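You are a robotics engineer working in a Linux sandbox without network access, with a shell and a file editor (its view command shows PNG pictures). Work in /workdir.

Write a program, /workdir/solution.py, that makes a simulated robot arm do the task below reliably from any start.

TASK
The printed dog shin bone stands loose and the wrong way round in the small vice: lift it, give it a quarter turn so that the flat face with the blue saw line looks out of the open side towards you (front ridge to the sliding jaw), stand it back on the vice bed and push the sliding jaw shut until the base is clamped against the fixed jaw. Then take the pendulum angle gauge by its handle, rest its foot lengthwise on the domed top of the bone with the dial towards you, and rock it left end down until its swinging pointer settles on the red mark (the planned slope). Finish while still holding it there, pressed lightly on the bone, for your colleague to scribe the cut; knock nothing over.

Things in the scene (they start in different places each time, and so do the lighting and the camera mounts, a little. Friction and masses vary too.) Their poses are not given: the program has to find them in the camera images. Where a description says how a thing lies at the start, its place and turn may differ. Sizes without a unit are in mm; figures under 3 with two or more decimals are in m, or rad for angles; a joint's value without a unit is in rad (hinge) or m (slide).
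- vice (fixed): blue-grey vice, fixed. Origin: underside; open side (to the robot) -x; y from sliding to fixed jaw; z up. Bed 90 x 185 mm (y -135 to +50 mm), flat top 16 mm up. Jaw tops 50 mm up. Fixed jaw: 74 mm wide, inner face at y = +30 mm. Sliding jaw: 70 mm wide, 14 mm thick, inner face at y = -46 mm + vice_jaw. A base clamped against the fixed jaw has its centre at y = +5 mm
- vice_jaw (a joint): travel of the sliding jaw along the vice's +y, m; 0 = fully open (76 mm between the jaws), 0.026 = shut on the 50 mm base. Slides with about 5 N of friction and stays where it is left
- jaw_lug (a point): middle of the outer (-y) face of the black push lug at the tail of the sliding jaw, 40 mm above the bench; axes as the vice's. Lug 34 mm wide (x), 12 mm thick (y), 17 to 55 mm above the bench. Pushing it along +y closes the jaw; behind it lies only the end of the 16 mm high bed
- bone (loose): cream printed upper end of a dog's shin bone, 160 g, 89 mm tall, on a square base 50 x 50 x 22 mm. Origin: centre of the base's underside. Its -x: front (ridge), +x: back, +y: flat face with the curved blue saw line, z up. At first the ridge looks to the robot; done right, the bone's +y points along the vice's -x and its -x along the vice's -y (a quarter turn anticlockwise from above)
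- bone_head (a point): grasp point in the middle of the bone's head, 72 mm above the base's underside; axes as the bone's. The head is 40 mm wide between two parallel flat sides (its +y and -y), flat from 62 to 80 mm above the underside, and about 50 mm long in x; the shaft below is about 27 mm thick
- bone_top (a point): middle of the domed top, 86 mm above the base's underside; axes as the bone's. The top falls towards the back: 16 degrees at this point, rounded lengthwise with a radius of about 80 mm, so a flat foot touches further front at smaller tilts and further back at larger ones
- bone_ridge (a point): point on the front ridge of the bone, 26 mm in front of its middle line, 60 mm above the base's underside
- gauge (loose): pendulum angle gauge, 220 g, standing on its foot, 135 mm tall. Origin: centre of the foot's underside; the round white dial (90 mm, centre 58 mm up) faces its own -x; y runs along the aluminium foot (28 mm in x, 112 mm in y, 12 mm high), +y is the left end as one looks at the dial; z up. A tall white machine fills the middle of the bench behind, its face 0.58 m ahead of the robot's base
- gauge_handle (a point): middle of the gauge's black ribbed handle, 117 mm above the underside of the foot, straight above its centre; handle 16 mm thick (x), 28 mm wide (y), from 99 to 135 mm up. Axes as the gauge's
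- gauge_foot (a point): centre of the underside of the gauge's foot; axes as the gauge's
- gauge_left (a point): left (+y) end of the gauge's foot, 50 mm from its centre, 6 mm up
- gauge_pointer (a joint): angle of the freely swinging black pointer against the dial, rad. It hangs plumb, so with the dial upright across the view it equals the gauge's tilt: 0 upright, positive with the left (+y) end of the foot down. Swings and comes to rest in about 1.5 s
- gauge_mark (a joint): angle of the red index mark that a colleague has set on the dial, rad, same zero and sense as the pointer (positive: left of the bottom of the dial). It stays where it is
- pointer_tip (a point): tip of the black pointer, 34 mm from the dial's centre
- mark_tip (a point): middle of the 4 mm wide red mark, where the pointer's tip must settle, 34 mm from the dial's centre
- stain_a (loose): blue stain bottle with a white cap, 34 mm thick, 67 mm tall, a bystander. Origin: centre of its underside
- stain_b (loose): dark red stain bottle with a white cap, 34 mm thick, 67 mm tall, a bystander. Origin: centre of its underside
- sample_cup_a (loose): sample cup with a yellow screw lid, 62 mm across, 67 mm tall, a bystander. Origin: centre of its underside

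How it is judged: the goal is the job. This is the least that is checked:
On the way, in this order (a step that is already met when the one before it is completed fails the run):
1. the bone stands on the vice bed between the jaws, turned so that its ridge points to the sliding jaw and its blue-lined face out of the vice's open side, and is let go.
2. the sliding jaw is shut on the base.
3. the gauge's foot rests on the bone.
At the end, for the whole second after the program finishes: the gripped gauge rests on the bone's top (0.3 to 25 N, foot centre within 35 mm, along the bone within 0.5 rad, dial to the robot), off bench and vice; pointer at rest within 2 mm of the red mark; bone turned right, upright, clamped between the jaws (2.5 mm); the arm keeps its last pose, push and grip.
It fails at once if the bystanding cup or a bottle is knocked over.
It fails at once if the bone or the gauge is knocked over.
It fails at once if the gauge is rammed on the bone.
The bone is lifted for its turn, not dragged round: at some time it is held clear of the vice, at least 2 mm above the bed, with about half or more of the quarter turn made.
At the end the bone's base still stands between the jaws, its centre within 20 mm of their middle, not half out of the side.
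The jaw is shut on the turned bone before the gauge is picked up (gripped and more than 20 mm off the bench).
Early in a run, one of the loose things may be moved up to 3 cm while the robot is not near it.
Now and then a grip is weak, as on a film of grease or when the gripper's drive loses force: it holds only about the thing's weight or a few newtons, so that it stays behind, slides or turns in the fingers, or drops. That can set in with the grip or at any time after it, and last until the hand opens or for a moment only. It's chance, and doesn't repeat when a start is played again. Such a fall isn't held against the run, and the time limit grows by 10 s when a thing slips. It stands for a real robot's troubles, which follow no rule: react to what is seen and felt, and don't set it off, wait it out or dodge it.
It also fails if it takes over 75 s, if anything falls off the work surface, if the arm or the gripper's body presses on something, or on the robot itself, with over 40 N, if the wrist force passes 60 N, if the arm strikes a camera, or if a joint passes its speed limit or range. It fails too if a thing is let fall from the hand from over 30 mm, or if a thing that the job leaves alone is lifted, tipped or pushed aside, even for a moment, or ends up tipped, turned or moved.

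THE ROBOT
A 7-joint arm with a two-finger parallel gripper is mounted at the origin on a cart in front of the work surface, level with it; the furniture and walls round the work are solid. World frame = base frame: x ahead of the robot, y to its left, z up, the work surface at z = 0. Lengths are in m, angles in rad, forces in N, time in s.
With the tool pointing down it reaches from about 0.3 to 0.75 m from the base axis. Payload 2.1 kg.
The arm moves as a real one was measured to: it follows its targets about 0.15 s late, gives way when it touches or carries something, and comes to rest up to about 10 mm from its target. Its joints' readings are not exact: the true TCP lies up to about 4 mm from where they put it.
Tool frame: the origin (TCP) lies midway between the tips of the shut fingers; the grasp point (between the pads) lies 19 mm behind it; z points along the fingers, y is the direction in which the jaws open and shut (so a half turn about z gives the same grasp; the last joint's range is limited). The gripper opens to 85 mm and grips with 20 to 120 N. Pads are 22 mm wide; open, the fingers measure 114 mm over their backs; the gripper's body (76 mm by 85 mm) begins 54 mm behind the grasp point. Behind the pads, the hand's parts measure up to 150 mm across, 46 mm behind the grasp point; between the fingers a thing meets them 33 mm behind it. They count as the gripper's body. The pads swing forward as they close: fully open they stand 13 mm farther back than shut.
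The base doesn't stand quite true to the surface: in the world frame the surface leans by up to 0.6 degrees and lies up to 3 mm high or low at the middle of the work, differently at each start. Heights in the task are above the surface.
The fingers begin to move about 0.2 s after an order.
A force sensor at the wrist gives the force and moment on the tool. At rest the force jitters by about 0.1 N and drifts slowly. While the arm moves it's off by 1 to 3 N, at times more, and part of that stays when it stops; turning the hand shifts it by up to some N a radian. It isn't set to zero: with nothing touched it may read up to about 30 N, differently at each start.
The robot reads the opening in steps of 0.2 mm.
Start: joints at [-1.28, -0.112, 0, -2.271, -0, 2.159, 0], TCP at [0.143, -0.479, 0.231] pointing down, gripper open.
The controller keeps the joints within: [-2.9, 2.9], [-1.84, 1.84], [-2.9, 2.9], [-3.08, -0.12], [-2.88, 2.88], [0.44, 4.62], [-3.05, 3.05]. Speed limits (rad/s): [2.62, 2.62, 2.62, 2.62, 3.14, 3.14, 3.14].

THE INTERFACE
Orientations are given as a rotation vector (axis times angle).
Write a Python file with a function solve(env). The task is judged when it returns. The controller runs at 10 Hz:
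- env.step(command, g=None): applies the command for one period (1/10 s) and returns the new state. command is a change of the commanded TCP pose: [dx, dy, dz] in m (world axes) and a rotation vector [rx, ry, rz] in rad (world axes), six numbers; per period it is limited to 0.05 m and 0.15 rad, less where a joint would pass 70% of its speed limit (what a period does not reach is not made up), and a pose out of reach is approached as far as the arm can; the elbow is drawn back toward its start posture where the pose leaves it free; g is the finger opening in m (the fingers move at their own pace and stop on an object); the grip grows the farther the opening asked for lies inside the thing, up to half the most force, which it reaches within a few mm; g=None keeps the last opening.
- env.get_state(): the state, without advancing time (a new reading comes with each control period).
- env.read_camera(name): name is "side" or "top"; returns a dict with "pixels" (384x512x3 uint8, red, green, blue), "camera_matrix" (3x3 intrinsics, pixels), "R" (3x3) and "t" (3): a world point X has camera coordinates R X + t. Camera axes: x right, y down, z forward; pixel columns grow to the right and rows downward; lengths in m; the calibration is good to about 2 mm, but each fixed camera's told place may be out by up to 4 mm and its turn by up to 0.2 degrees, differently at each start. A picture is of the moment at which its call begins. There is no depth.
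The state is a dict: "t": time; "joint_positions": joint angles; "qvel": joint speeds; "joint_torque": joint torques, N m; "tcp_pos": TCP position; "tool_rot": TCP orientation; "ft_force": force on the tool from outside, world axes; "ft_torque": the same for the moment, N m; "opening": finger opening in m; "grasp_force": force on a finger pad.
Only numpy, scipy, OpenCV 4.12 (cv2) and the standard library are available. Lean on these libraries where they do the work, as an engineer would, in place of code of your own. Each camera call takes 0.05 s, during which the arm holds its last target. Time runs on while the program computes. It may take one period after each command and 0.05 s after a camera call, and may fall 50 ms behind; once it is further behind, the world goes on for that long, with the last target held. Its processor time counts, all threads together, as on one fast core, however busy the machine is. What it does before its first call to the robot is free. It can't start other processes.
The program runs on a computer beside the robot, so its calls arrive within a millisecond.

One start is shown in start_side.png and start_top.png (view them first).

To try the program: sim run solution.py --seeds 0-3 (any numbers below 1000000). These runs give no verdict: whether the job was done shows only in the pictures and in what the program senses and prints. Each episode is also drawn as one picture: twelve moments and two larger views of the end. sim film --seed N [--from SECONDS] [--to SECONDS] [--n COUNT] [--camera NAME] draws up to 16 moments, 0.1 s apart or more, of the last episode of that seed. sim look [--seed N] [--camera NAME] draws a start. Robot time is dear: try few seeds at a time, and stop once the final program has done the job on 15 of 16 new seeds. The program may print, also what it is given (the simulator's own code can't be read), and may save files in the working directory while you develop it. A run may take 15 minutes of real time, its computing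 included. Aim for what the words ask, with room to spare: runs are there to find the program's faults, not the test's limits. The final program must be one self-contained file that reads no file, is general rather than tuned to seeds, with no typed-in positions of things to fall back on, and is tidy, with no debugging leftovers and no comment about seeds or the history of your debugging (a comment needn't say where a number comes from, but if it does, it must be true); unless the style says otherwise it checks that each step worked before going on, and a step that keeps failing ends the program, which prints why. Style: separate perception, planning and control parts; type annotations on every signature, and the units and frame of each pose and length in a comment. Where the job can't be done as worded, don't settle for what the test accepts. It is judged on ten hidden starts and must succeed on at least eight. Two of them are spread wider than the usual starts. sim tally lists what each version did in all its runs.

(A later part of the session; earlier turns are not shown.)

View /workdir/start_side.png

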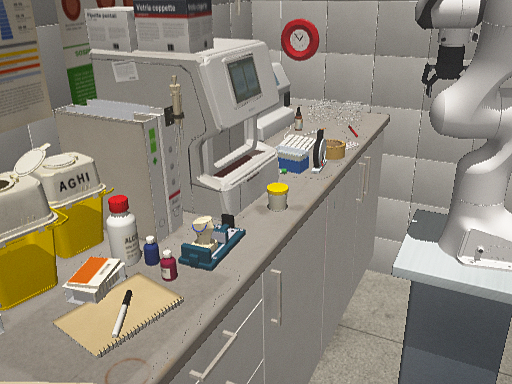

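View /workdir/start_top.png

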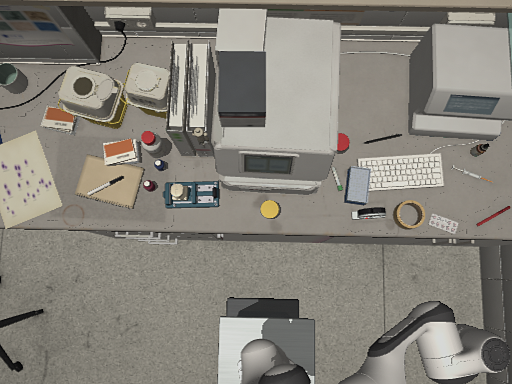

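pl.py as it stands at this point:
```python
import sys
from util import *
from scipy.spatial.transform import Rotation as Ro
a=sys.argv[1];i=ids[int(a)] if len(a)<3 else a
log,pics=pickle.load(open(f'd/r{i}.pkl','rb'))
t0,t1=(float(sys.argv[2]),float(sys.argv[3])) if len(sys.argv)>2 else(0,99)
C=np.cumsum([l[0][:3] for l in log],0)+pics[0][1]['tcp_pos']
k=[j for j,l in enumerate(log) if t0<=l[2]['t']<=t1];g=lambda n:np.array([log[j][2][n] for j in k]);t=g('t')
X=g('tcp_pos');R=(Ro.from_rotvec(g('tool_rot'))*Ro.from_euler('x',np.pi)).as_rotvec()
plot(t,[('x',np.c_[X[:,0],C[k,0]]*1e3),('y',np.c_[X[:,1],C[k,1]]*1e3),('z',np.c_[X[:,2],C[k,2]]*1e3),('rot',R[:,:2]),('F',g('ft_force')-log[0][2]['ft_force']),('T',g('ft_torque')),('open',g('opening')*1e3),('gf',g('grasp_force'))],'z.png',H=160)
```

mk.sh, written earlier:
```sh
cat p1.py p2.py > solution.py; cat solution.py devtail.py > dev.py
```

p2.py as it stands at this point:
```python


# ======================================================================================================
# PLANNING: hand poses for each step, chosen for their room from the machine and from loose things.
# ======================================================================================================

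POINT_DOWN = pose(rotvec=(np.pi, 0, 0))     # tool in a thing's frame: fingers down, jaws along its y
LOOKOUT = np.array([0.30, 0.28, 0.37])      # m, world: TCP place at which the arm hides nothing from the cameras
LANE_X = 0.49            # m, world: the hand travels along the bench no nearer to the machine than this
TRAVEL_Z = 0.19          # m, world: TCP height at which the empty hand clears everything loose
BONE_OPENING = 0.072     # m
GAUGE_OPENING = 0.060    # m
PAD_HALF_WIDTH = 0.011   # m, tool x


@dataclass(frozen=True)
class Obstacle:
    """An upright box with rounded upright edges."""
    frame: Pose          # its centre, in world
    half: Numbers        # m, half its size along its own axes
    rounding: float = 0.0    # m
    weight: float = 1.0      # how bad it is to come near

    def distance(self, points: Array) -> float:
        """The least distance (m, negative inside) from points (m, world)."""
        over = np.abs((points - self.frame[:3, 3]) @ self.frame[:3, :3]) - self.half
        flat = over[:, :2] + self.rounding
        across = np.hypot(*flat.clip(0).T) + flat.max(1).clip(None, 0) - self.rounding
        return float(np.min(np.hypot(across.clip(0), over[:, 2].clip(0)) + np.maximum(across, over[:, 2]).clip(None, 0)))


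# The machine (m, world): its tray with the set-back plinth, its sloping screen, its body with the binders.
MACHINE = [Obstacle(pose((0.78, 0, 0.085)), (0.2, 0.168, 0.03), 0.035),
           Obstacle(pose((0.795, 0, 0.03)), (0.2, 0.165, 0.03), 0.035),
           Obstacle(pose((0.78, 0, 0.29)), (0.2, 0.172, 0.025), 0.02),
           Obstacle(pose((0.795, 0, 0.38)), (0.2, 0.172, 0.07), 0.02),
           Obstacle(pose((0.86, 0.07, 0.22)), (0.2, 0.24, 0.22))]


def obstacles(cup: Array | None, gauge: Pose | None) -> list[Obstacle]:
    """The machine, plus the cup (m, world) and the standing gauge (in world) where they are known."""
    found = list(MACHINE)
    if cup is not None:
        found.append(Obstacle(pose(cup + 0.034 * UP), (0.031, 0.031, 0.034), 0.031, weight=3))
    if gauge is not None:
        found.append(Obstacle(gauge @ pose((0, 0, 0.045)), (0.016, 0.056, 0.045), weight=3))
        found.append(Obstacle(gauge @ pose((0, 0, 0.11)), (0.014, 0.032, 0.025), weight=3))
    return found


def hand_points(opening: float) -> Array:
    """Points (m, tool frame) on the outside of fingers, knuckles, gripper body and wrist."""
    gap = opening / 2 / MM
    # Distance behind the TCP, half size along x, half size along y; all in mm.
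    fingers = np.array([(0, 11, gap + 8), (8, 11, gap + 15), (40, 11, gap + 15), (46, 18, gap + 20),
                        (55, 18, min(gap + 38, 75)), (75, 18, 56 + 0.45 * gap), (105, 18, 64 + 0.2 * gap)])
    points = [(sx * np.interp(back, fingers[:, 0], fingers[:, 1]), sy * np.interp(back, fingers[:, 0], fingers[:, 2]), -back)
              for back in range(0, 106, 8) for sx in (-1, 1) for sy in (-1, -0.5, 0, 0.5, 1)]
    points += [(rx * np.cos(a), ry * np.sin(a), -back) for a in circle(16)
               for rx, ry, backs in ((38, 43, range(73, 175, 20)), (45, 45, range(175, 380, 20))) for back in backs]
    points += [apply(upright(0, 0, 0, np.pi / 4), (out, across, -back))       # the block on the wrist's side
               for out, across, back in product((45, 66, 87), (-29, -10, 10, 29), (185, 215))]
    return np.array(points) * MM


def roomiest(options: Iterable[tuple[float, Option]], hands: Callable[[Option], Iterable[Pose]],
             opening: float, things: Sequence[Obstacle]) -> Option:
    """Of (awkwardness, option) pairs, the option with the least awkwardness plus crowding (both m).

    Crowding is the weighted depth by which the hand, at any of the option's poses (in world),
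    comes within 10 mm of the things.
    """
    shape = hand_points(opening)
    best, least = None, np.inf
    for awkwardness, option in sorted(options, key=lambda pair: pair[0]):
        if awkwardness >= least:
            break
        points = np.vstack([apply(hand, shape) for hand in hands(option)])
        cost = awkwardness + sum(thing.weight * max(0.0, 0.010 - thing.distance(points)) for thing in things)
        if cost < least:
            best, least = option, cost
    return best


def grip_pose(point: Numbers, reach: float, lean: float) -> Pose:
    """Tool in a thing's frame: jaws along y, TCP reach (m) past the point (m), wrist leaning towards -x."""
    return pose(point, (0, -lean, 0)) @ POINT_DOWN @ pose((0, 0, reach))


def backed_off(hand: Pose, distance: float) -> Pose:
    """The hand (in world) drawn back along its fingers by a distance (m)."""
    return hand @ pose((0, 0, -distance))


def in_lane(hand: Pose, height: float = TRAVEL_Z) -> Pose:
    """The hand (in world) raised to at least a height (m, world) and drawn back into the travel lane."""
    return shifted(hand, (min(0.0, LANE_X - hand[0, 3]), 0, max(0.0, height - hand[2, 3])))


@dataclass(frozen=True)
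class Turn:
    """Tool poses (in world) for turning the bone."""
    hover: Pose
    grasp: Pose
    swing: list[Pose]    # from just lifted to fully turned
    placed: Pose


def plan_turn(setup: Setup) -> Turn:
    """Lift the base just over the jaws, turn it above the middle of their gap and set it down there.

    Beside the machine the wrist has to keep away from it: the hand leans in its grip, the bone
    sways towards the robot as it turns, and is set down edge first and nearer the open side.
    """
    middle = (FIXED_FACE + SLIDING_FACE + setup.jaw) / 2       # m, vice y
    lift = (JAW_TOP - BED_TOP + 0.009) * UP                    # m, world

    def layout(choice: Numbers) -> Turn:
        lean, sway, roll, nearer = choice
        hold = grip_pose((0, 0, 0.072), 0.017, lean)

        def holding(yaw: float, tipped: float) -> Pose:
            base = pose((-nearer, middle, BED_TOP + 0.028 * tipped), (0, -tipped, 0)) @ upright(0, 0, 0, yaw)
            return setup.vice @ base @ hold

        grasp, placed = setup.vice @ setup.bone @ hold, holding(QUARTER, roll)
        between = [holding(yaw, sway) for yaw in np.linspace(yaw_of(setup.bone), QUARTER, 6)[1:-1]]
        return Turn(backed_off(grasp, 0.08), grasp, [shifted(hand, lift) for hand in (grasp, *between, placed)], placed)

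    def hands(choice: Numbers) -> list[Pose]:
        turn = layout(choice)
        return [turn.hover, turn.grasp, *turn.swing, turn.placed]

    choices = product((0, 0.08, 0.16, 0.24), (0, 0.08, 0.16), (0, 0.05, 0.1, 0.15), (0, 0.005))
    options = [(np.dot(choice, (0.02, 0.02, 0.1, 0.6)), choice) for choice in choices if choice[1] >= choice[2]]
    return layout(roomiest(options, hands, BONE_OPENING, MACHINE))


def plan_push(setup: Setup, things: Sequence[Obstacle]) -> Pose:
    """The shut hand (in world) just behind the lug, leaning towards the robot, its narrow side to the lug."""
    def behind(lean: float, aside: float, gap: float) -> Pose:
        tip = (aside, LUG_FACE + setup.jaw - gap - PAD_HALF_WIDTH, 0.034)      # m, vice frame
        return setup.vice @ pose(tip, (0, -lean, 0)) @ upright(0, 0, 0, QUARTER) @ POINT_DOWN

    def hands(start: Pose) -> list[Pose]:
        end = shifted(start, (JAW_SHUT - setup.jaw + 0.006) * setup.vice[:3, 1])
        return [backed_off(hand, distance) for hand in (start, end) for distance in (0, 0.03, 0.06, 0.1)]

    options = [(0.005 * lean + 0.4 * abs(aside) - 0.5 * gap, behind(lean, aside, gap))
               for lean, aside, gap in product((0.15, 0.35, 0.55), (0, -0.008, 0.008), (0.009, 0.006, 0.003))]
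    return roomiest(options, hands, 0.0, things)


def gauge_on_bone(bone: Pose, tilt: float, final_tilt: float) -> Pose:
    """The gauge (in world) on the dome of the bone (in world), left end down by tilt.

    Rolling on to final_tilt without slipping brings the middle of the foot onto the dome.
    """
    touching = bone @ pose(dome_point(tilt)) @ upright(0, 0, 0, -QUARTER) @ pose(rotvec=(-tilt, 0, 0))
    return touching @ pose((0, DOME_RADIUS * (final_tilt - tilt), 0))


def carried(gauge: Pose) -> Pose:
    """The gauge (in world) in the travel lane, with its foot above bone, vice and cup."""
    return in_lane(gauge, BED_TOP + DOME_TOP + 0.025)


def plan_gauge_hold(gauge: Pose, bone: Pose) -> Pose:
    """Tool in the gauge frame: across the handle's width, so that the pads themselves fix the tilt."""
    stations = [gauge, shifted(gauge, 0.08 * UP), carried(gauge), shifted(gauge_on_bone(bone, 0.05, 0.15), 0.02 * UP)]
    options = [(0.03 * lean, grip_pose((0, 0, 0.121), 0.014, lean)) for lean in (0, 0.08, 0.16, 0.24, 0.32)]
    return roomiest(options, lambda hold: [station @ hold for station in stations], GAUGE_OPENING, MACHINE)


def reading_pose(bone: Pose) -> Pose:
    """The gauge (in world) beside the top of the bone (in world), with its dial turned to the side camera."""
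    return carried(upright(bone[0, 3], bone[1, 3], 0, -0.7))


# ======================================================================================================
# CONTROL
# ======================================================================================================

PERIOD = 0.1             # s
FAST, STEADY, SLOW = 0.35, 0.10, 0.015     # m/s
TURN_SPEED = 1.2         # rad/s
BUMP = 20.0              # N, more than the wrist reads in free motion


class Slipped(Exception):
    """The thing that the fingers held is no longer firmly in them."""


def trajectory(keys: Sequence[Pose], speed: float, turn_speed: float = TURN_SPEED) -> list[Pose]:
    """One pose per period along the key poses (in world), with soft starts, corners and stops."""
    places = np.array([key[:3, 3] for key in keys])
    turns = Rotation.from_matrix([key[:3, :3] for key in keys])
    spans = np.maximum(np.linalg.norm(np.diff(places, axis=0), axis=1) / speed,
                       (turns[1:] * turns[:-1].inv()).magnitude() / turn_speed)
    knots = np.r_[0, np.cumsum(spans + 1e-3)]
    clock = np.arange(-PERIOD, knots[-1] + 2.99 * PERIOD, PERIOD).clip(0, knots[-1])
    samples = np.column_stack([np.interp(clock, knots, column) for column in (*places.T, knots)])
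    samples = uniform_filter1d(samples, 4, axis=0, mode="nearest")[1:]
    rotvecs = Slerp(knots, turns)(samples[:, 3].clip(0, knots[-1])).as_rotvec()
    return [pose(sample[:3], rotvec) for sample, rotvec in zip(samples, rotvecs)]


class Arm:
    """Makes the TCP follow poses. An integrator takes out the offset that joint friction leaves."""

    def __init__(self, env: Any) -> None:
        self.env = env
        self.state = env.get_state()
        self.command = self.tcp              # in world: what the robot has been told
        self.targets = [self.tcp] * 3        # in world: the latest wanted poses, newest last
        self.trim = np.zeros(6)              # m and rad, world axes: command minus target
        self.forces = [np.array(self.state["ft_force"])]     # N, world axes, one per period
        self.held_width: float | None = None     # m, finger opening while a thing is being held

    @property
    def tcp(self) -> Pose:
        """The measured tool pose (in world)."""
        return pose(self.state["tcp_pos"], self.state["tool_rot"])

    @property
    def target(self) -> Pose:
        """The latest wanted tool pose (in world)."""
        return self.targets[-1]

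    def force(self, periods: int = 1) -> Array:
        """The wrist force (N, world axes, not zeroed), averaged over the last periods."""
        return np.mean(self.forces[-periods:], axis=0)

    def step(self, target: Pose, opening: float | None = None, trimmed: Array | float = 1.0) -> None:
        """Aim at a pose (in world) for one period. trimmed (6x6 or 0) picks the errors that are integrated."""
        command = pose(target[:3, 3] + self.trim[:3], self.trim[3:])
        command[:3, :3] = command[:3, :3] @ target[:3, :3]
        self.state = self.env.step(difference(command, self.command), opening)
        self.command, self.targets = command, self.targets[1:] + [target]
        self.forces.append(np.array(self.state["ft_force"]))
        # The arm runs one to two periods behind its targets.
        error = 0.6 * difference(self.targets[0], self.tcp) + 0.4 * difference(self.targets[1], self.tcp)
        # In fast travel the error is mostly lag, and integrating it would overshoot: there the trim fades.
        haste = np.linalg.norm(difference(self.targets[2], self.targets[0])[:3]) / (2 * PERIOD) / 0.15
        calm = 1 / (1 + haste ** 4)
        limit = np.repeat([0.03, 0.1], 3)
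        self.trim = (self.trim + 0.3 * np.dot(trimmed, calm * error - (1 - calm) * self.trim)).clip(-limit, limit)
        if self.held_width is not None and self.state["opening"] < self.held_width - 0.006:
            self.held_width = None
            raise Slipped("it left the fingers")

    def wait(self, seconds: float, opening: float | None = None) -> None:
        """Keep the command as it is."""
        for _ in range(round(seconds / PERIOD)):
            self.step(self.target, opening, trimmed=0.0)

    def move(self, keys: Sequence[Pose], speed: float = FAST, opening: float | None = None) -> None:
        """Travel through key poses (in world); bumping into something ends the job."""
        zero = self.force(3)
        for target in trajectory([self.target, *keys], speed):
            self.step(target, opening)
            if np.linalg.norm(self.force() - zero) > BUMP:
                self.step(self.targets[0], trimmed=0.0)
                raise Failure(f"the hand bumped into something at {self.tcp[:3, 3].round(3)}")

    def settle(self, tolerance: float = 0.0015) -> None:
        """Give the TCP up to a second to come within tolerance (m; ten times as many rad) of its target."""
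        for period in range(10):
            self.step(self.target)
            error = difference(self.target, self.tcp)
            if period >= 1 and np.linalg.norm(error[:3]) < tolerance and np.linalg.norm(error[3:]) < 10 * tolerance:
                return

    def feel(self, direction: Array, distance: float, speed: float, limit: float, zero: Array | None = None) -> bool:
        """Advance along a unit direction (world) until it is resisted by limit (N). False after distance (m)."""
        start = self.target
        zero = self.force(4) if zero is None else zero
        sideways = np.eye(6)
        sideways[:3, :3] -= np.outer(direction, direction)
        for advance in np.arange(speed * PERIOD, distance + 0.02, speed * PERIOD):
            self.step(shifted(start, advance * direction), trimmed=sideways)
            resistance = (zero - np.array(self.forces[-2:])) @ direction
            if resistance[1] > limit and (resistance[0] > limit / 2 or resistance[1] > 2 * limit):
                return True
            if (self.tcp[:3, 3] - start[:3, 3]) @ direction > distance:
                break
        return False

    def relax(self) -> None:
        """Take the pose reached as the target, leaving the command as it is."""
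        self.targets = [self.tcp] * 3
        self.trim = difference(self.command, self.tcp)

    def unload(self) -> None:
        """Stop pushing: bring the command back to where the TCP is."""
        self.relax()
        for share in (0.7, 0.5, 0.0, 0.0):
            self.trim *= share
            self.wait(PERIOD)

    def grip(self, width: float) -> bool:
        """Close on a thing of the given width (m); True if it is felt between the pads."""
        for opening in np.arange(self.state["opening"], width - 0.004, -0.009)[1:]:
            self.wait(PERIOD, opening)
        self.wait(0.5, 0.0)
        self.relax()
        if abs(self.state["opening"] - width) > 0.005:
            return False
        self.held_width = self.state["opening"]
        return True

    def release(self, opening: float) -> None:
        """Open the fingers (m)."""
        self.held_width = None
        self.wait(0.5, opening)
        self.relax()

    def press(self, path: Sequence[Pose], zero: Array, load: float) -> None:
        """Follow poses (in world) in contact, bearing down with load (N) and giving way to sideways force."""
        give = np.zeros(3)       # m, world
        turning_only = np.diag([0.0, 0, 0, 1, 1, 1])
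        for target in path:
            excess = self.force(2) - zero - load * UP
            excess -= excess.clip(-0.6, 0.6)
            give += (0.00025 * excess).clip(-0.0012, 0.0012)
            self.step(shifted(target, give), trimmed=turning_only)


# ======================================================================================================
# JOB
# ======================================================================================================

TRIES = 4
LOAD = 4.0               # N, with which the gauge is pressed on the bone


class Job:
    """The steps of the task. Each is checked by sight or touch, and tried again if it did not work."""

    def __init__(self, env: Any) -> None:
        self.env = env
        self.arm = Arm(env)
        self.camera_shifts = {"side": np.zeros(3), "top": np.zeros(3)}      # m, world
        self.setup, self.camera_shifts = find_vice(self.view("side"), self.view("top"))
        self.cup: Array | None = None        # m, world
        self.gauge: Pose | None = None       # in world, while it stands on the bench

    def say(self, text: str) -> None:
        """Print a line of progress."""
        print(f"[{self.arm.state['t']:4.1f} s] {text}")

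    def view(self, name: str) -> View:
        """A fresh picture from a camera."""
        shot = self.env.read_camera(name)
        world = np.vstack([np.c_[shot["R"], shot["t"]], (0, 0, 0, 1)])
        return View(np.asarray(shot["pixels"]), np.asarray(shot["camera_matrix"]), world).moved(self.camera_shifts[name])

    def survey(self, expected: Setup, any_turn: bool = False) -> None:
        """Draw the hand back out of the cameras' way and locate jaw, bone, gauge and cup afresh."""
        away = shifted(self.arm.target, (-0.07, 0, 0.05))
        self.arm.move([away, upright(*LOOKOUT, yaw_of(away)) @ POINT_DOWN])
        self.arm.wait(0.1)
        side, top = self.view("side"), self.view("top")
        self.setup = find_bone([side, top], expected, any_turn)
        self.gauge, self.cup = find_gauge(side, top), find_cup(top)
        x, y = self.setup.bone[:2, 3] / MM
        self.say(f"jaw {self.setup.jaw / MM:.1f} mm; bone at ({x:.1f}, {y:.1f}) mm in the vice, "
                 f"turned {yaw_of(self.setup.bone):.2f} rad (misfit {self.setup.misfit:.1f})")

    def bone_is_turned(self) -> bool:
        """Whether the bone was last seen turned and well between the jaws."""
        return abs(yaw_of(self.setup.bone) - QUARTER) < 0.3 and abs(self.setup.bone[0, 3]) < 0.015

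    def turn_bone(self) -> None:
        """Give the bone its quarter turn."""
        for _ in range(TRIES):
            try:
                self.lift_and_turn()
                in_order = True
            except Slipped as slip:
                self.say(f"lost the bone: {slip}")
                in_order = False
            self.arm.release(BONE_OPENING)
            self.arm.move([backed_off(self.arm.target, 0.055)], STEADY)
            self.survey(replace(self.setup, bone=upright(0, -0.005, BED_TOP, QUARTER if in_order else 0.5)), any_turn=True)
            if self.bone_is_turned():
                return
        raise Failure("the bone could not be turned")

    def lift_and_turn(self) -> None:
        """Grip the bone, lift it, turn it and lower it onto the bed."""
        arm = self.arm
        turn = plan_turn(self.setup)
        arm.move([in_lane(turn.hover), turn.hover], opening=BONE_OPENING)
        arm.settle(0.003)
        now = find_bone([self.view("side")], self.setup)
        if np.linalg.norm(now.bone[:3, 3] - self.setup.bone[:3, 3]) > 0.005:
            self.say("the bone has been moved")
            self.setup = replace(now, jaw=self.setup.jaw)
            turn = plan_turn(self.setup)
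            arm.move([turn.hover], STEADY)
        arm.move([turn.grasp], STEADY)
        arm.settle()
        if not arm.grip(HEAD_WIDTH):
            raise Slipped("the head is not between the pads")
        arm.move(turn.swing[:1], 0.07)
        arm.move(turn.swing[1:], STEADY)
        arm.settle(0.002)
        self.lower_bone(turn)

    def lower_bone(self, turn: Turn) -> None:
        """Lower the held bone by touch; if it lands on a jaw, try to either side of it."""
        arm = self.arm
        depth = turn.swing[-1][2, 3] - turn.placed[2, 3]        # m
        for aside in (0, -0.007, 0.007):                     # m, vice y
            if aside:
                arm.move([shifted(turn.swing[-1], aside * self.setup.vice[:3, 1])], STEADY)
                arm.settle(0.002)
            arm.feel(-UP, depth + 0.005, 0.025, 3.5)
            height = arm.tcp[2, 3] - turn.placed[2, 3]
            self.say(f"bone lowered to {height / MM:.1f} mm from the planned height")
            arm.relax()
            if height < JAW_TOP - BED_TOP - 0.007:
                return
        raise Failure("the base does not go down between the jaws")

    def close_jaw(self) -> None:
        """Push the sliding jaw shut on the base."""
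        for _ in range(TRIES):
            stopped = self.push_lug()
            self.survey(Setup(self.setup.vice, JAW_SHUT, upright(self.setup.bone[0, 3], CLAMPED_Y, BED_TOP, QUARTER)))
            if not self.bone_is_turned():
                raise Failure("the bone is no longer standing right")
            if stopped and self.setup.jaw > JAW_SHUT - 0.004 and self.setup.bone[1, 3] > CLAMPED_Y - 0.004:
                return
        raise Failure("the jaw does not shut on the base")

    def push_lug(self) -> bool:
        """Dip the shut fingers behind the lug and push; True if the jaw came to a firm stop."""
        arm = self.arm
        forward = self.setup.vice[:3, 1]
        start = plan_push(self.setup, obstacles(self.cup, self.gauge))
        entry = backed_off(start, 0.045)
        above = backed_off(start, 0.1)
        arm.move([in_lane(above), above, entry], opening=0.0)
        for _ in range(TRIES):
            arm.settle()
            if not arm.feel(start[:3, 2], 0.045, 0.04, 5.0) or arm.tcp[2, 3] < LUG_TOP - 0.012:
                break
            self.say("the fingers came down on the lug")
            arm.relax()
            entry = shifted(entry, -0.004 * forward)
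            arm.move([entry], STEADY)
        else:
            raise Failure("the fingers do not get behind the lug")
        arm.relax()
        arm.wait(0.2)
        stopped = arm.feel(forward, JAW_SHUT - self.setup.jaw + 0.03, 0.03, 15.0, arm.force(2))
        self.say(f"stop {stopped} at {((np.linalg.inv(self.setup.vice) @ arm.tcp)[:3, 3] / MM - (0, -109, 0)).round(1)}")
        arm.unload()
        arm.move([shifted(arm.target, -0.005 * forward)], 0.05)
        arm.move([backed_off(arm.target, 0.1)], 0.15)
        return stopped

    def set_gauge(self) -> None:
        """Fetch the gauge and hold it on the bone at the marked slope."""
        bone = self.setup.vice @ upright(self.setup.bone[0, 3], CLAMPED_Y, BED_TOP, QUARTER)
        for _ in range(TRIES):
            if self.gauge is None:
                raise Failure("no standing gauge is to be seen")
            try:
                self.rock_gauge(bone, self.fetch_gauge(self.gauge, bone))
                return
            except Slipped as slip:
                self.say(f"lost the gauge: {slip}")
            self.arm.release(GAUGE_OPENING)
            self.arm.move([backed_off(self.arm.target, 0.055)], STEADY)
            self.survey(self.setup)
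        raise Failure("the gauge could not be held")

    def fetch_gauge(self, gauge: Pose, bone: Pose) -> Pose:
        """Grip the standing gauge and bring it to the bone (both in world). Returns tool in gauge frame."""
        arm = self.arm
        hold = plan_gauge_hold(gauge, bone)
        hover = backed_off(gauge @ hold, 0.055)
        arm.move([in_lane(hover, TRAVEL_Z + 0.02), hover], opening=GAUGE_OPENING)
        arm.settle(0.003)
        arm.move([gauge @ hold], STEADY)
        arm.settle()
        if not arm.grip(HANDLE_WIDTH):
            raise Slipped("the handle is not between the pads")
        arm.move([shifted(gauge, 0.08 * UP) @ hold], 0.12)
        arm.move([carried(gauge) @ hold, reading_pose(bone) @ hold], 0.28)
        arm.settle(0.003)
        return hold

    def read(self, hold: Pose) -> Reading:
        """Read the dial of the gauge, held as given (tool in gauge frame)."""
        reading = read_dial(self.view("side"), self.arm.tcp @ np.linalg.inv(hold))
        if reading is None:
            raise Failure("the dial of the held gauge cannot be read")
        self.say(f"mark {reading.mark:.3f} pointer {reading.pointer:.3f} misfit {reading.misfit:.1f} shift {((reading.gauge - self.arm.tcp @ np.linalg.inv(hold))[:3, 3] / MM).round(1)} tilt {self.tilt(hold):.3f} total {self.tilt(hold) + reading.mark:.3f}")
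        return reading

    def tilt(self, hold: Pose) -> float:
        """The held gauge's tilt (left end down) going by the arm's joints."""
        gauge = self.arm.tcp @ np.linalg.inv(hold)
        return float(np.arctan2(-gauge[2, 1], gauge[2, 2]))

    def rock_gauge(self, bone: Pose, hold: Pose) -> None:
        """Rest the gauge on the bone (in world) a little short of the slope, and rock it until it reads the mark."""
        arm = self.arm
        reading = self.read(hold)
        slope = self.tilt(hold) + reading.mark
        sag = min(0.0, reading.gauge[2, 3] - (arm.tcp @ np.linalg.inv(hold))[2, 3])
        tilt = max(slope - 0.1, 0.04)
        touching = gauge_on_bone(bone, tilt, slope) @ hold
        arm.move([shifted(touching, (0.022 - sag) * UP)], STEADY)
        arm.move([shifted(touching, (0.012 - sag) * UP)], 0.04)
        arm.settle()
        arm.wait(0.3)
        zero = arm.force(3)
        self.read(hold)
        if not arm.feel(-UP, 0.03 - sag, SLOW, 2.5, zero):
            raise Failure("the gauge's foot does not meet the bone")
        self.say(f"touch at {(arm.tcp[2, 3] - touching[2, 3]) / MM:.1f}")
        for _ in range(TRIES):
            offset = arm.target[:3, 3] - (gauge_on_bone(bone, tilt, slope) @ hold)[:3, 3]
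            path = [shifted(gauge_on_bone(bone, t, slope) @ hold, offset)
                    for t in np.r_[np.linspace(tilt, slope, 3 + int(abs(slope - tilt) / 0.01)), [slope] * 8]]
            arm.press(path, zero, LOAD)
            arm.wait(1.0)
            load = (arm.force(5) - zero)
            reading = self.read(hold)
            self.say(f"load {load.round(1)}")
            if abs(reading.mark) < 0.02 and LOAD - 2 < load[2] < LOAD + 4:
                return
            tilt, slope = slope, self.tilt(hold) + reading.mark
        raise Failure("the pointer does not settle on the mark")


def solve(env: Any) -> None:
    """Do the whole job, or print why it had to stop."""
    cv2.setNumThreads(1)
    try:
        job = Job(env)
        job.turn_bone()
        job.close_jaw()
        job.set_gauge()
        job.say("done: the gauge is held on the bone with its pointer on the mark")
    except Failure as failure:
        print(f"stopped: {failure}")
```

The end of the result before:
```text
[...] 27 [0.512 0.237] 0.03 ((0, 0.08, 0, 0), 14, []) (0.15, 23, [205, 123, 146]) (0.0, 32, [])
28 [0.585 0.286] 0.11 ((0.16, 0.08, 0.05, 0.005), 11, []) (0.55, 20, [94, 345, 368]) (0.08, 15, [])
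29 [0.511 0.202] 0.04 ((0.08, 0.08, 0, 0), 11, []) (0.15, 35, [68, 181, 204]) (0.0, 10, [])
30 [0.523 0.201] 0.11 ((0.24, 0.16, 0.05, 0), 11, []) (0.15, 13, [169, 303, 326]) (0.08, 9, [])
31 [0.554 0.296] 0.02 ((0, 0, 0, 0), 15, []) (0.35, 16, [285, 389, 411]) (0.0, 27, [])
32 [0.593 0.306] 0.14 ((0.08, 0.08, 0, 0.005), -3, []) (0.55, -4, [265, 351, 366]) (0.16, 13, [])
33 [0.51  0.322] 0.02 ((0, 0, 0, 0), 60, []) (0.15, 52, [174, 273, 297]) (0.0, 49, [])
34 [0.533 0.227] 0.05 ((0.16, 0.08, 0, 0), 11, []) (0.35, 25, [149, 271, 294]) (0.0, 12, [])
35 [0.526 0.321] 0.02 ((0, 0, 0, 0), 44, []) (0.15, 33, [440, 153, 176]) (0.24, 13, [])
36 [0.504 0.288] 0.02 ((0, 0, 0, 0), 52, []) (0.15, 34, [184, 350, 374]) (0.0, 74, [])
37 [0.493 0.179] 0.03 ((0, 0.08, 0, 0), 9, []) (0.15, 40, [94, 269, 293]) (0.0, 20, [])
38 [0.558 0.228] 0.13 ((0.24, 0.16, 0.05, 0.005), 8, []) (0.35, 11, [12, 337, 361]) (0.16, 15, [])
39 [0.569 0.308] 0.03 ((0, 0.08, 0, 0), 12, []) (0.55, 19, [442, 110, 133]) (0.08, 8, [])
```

```bash
cd /workdir; python3 - <<'E'
s=open('p2.py').read()
s=s.replace("           Obstacle(pose((0.86, 0.07, 0.22)), (0.2, 0.24, 0.22))]","           Obstacle(pose((0.89, 0.07, 0.22)), (0.2, 0.24, 0.22)),\n           Obstacle(pose((0.675, 0.205, 0.3)), (0.02, 0.02, 0.11), 0.02)]")
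s=s.replace("# The machine (m, world): its tray with the set-back plinth, its sloping screen, its body with the binders.","# The fixed furniture (m, world): the machine's tray and set-back plinth, the two halves of its sloping screen,\n# its body together with the binders beside it, and the pipette that hangs there.")
s=s.replace("(0, 0.08, 0.16, 0.24, 0.32)]","np.arange(6) * 0.08]")
open('p2.py','w').write(s)
E
sh mk.sh; sim run dev.py --seeds 2,9,32,38
```

```text
seed 2: ran (50.93 s, 1.58 s of it while the program computed)
  peaks (forces smoothed over 0.04 s; joint_speed as a share of its limit): {'wrist_N': 18.87, 'joint_speed': 0.68}
  printed:
    [13.0 s] bone lowered to 0.2 mm from the planned height
    [15.9 s] jaw 4.9 mm; bone at (-8.7, -0.9) mm in the vice, turned 1.58 rad (misfit 9.2)
    [22.4 s] stop True at [ 3.  -4.9 29.1]
    [25.8 s] jaw 25.7 mm; bone at (-8.9, 7.6) mm in the vice, turned 1.68 rad (misfit 9.1)
    [36.0 s] mark 0.267 pointer -0.006 misfit 7.5 shift [-0.4  0.  -6.8] tilt 0.000 total 0.267
    [39.1 s] mark 0.076 pointer -0.032 misfit 6.8 shift [-3.8  0.  -5.9] tilt 0.171 total 0.247
    [41.2 s] touch at 0.1
    [44.3 s] mark 0.005 pointer -0.015 misfit 6.5 shift [-3.1  0.  -4.5] tilt 0.278 total 0.283
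    [44.3 s] load [0.1 1.  3. ]
    close-up:
    [49.3 s] mark -0.038 pointer 0.007 misfit 8.1 shift [-1.3  0.  -7.5] tilt 0.273 total 0.236
    [49.3 s] done: the gauge is held on the bone with its pointer on the mark
    id 769007
seed 9: ran (29.82 s, 1.07 s of it while the program computed)
  peaks (forces smoothed over 0.04 s; joint_speed as a share of its limit): {'wrist_N': 32.72, 'joint_speed': 0.4}
  printed:
    [12.2 s] bone lowered to 1.4 mm from the planned height
    [15.0 s] jaw 1.7 mm; bone at (-1.1, -4.9) mm in the vice, turned 1.59 rad (misfit 8.7)
    [21.1 s] stop True at [ 2.  -6.5 33.1]
    [24.4 s] jaw 26.4 mm; bone at (-1.1, 7.0) mm in the vice, turned 1.66 rad (misfit 8.7)
    stopped: the hand bumped into something at [ 0.559 -0.07   0.132]
    id 693022
seed 32: ran (60.18 s, 2.03 s of it while the program computed)
  peaks (forces smoothed over 0.04 s; joint_speed as a share of its limit): {'wrist_N': 19.19, 'joint_speed': 0.72}
  printed:
    [12.5 s] bone lowered to 2.6 mm from the planned height
    [15.5 s] jaw 5.5 mm; bone at (-0.7, 3.7) mm in the vice, turned 1.63 rad (misfit 8.2)
    [19.4 s] the fingers came down on the lug
    [22.0 s] the fingers came down on the lug
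    [27.0 s] stop True at [-4.4 -9.4 31.8]
    [30.4 s] jaw 25.5 mm; bone at (-0.6, 5.7) mm in the vice, turned 1.63 rad (misfit 8.2)
    [40.0 s] mark 0.148 pointer -0.013 misfit 4.1 shift [-1.   0.  -7.5] tilt 0.018 total 0.166
    [43.5 s] mark 0.121 pointer -0.058 misfit 4.0 shift [-2.6  0.  -7.7] tilt 0.067 total 0.188
    [45.5 s] touch at 1.8
    [48.6 s] mark 0.020 pointer -0.014 misfit 6.0 shift [-2.9  0.  -7.9] tilt 0.179 total 0.199
    [48.6 s] load [-0.2  0.7  2.3]
    [51.1 s] mark -0.033 pointer -0.033 misfit 7.2 shift [-2.5  0.  -8.6] tilt 0.202 total 0.169
    [51.1 s] load [0.1 1.2 4.1]
    [53.7 s] mark 0.012 pointer -0.034 misfit 6.5 shift [-2.7  0.  -8.4] tilt 0.168 total 0.181
    [53.7 s] load [-0.3  0.1  4.5]
    close-up:
    [58.6 s] mark -0.023 pointer 0.008 misfit 5.4 shift [-3.2  0.  -5.8] tilt 0.175 total 0.152
    [58.6 s] done: the gauge is held on the bone with its pointer on the mark
    id 574967
seed 38: ran (49.52 s, 1.67 s of it while the program computed)
  peaks (forces smoothed over 0.04 s; joint_speed as a share of its limit): {'wrist_N': 19.62, 'joint_speed': 0.68}
  printed:
    [13.3 s] bone lowered to 0.3 mm from the planned height
    [16.2 s] jaw 9.4 mm; bone at (-9.4, 1.9) mm in the vice, turned 1.60 rad (misfit 8.5)
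    [22.5 s] stop True at [ 3.  -1.3 29.4]
    [25.8 s] jaw 24.2 mm; bone at (-9.5, 7.6) mm in the vice, turned 1.66 rad (misfit 8.4)
    [35.0 s] mark 0.143 pointer 0.006 misfit 8.2 shift [-6.3  0.   2.3] tilt 0.004 total 0.147
    [38.0 s] mark 0.111 pointer 0.003 misfit 7.5 shift [-8.   0.   3.2] tilt 0.054 total 0.165
    [39.8 s] touch at -3.6
    [42.9 s] mark -0.014 pointer -0.038 misfit 5.4 shift [-7.3  0.   2.4] tilt 0.157 total 0.144
    [42.9 s] load [0.2 1.3 3.1]
    close-up:
    [47.9 s] mark -0.035 pointer 0.012 misfit 9.7 shift [-5.   0.   2.3] tilt 0.169 total 0.133
    [47.9 s] done: the gauge is held on the bone with its pointer on the mark
    id 674389
seed 2 drawn, picture: /workdir/pics/film_47_2.png
seed 9 drawn, picture: /workdir/pics/film_47_9.png
seed 32 drawn, picture: /workdir/pics/film_47_32.png
seed 38 drawn, picture: /workdir/pics/film_47_38.png
4 run
```

```bash
cd /workdir; python3 pl.py 9 24 30; sim film --seed 9 --from 26.6 --to 29 --n 8 --camera side
```

View /workdir/pics/film_47_9.png

View /workdir/z.png

```text
picture: /workdir/pics/part_0_9.png
```

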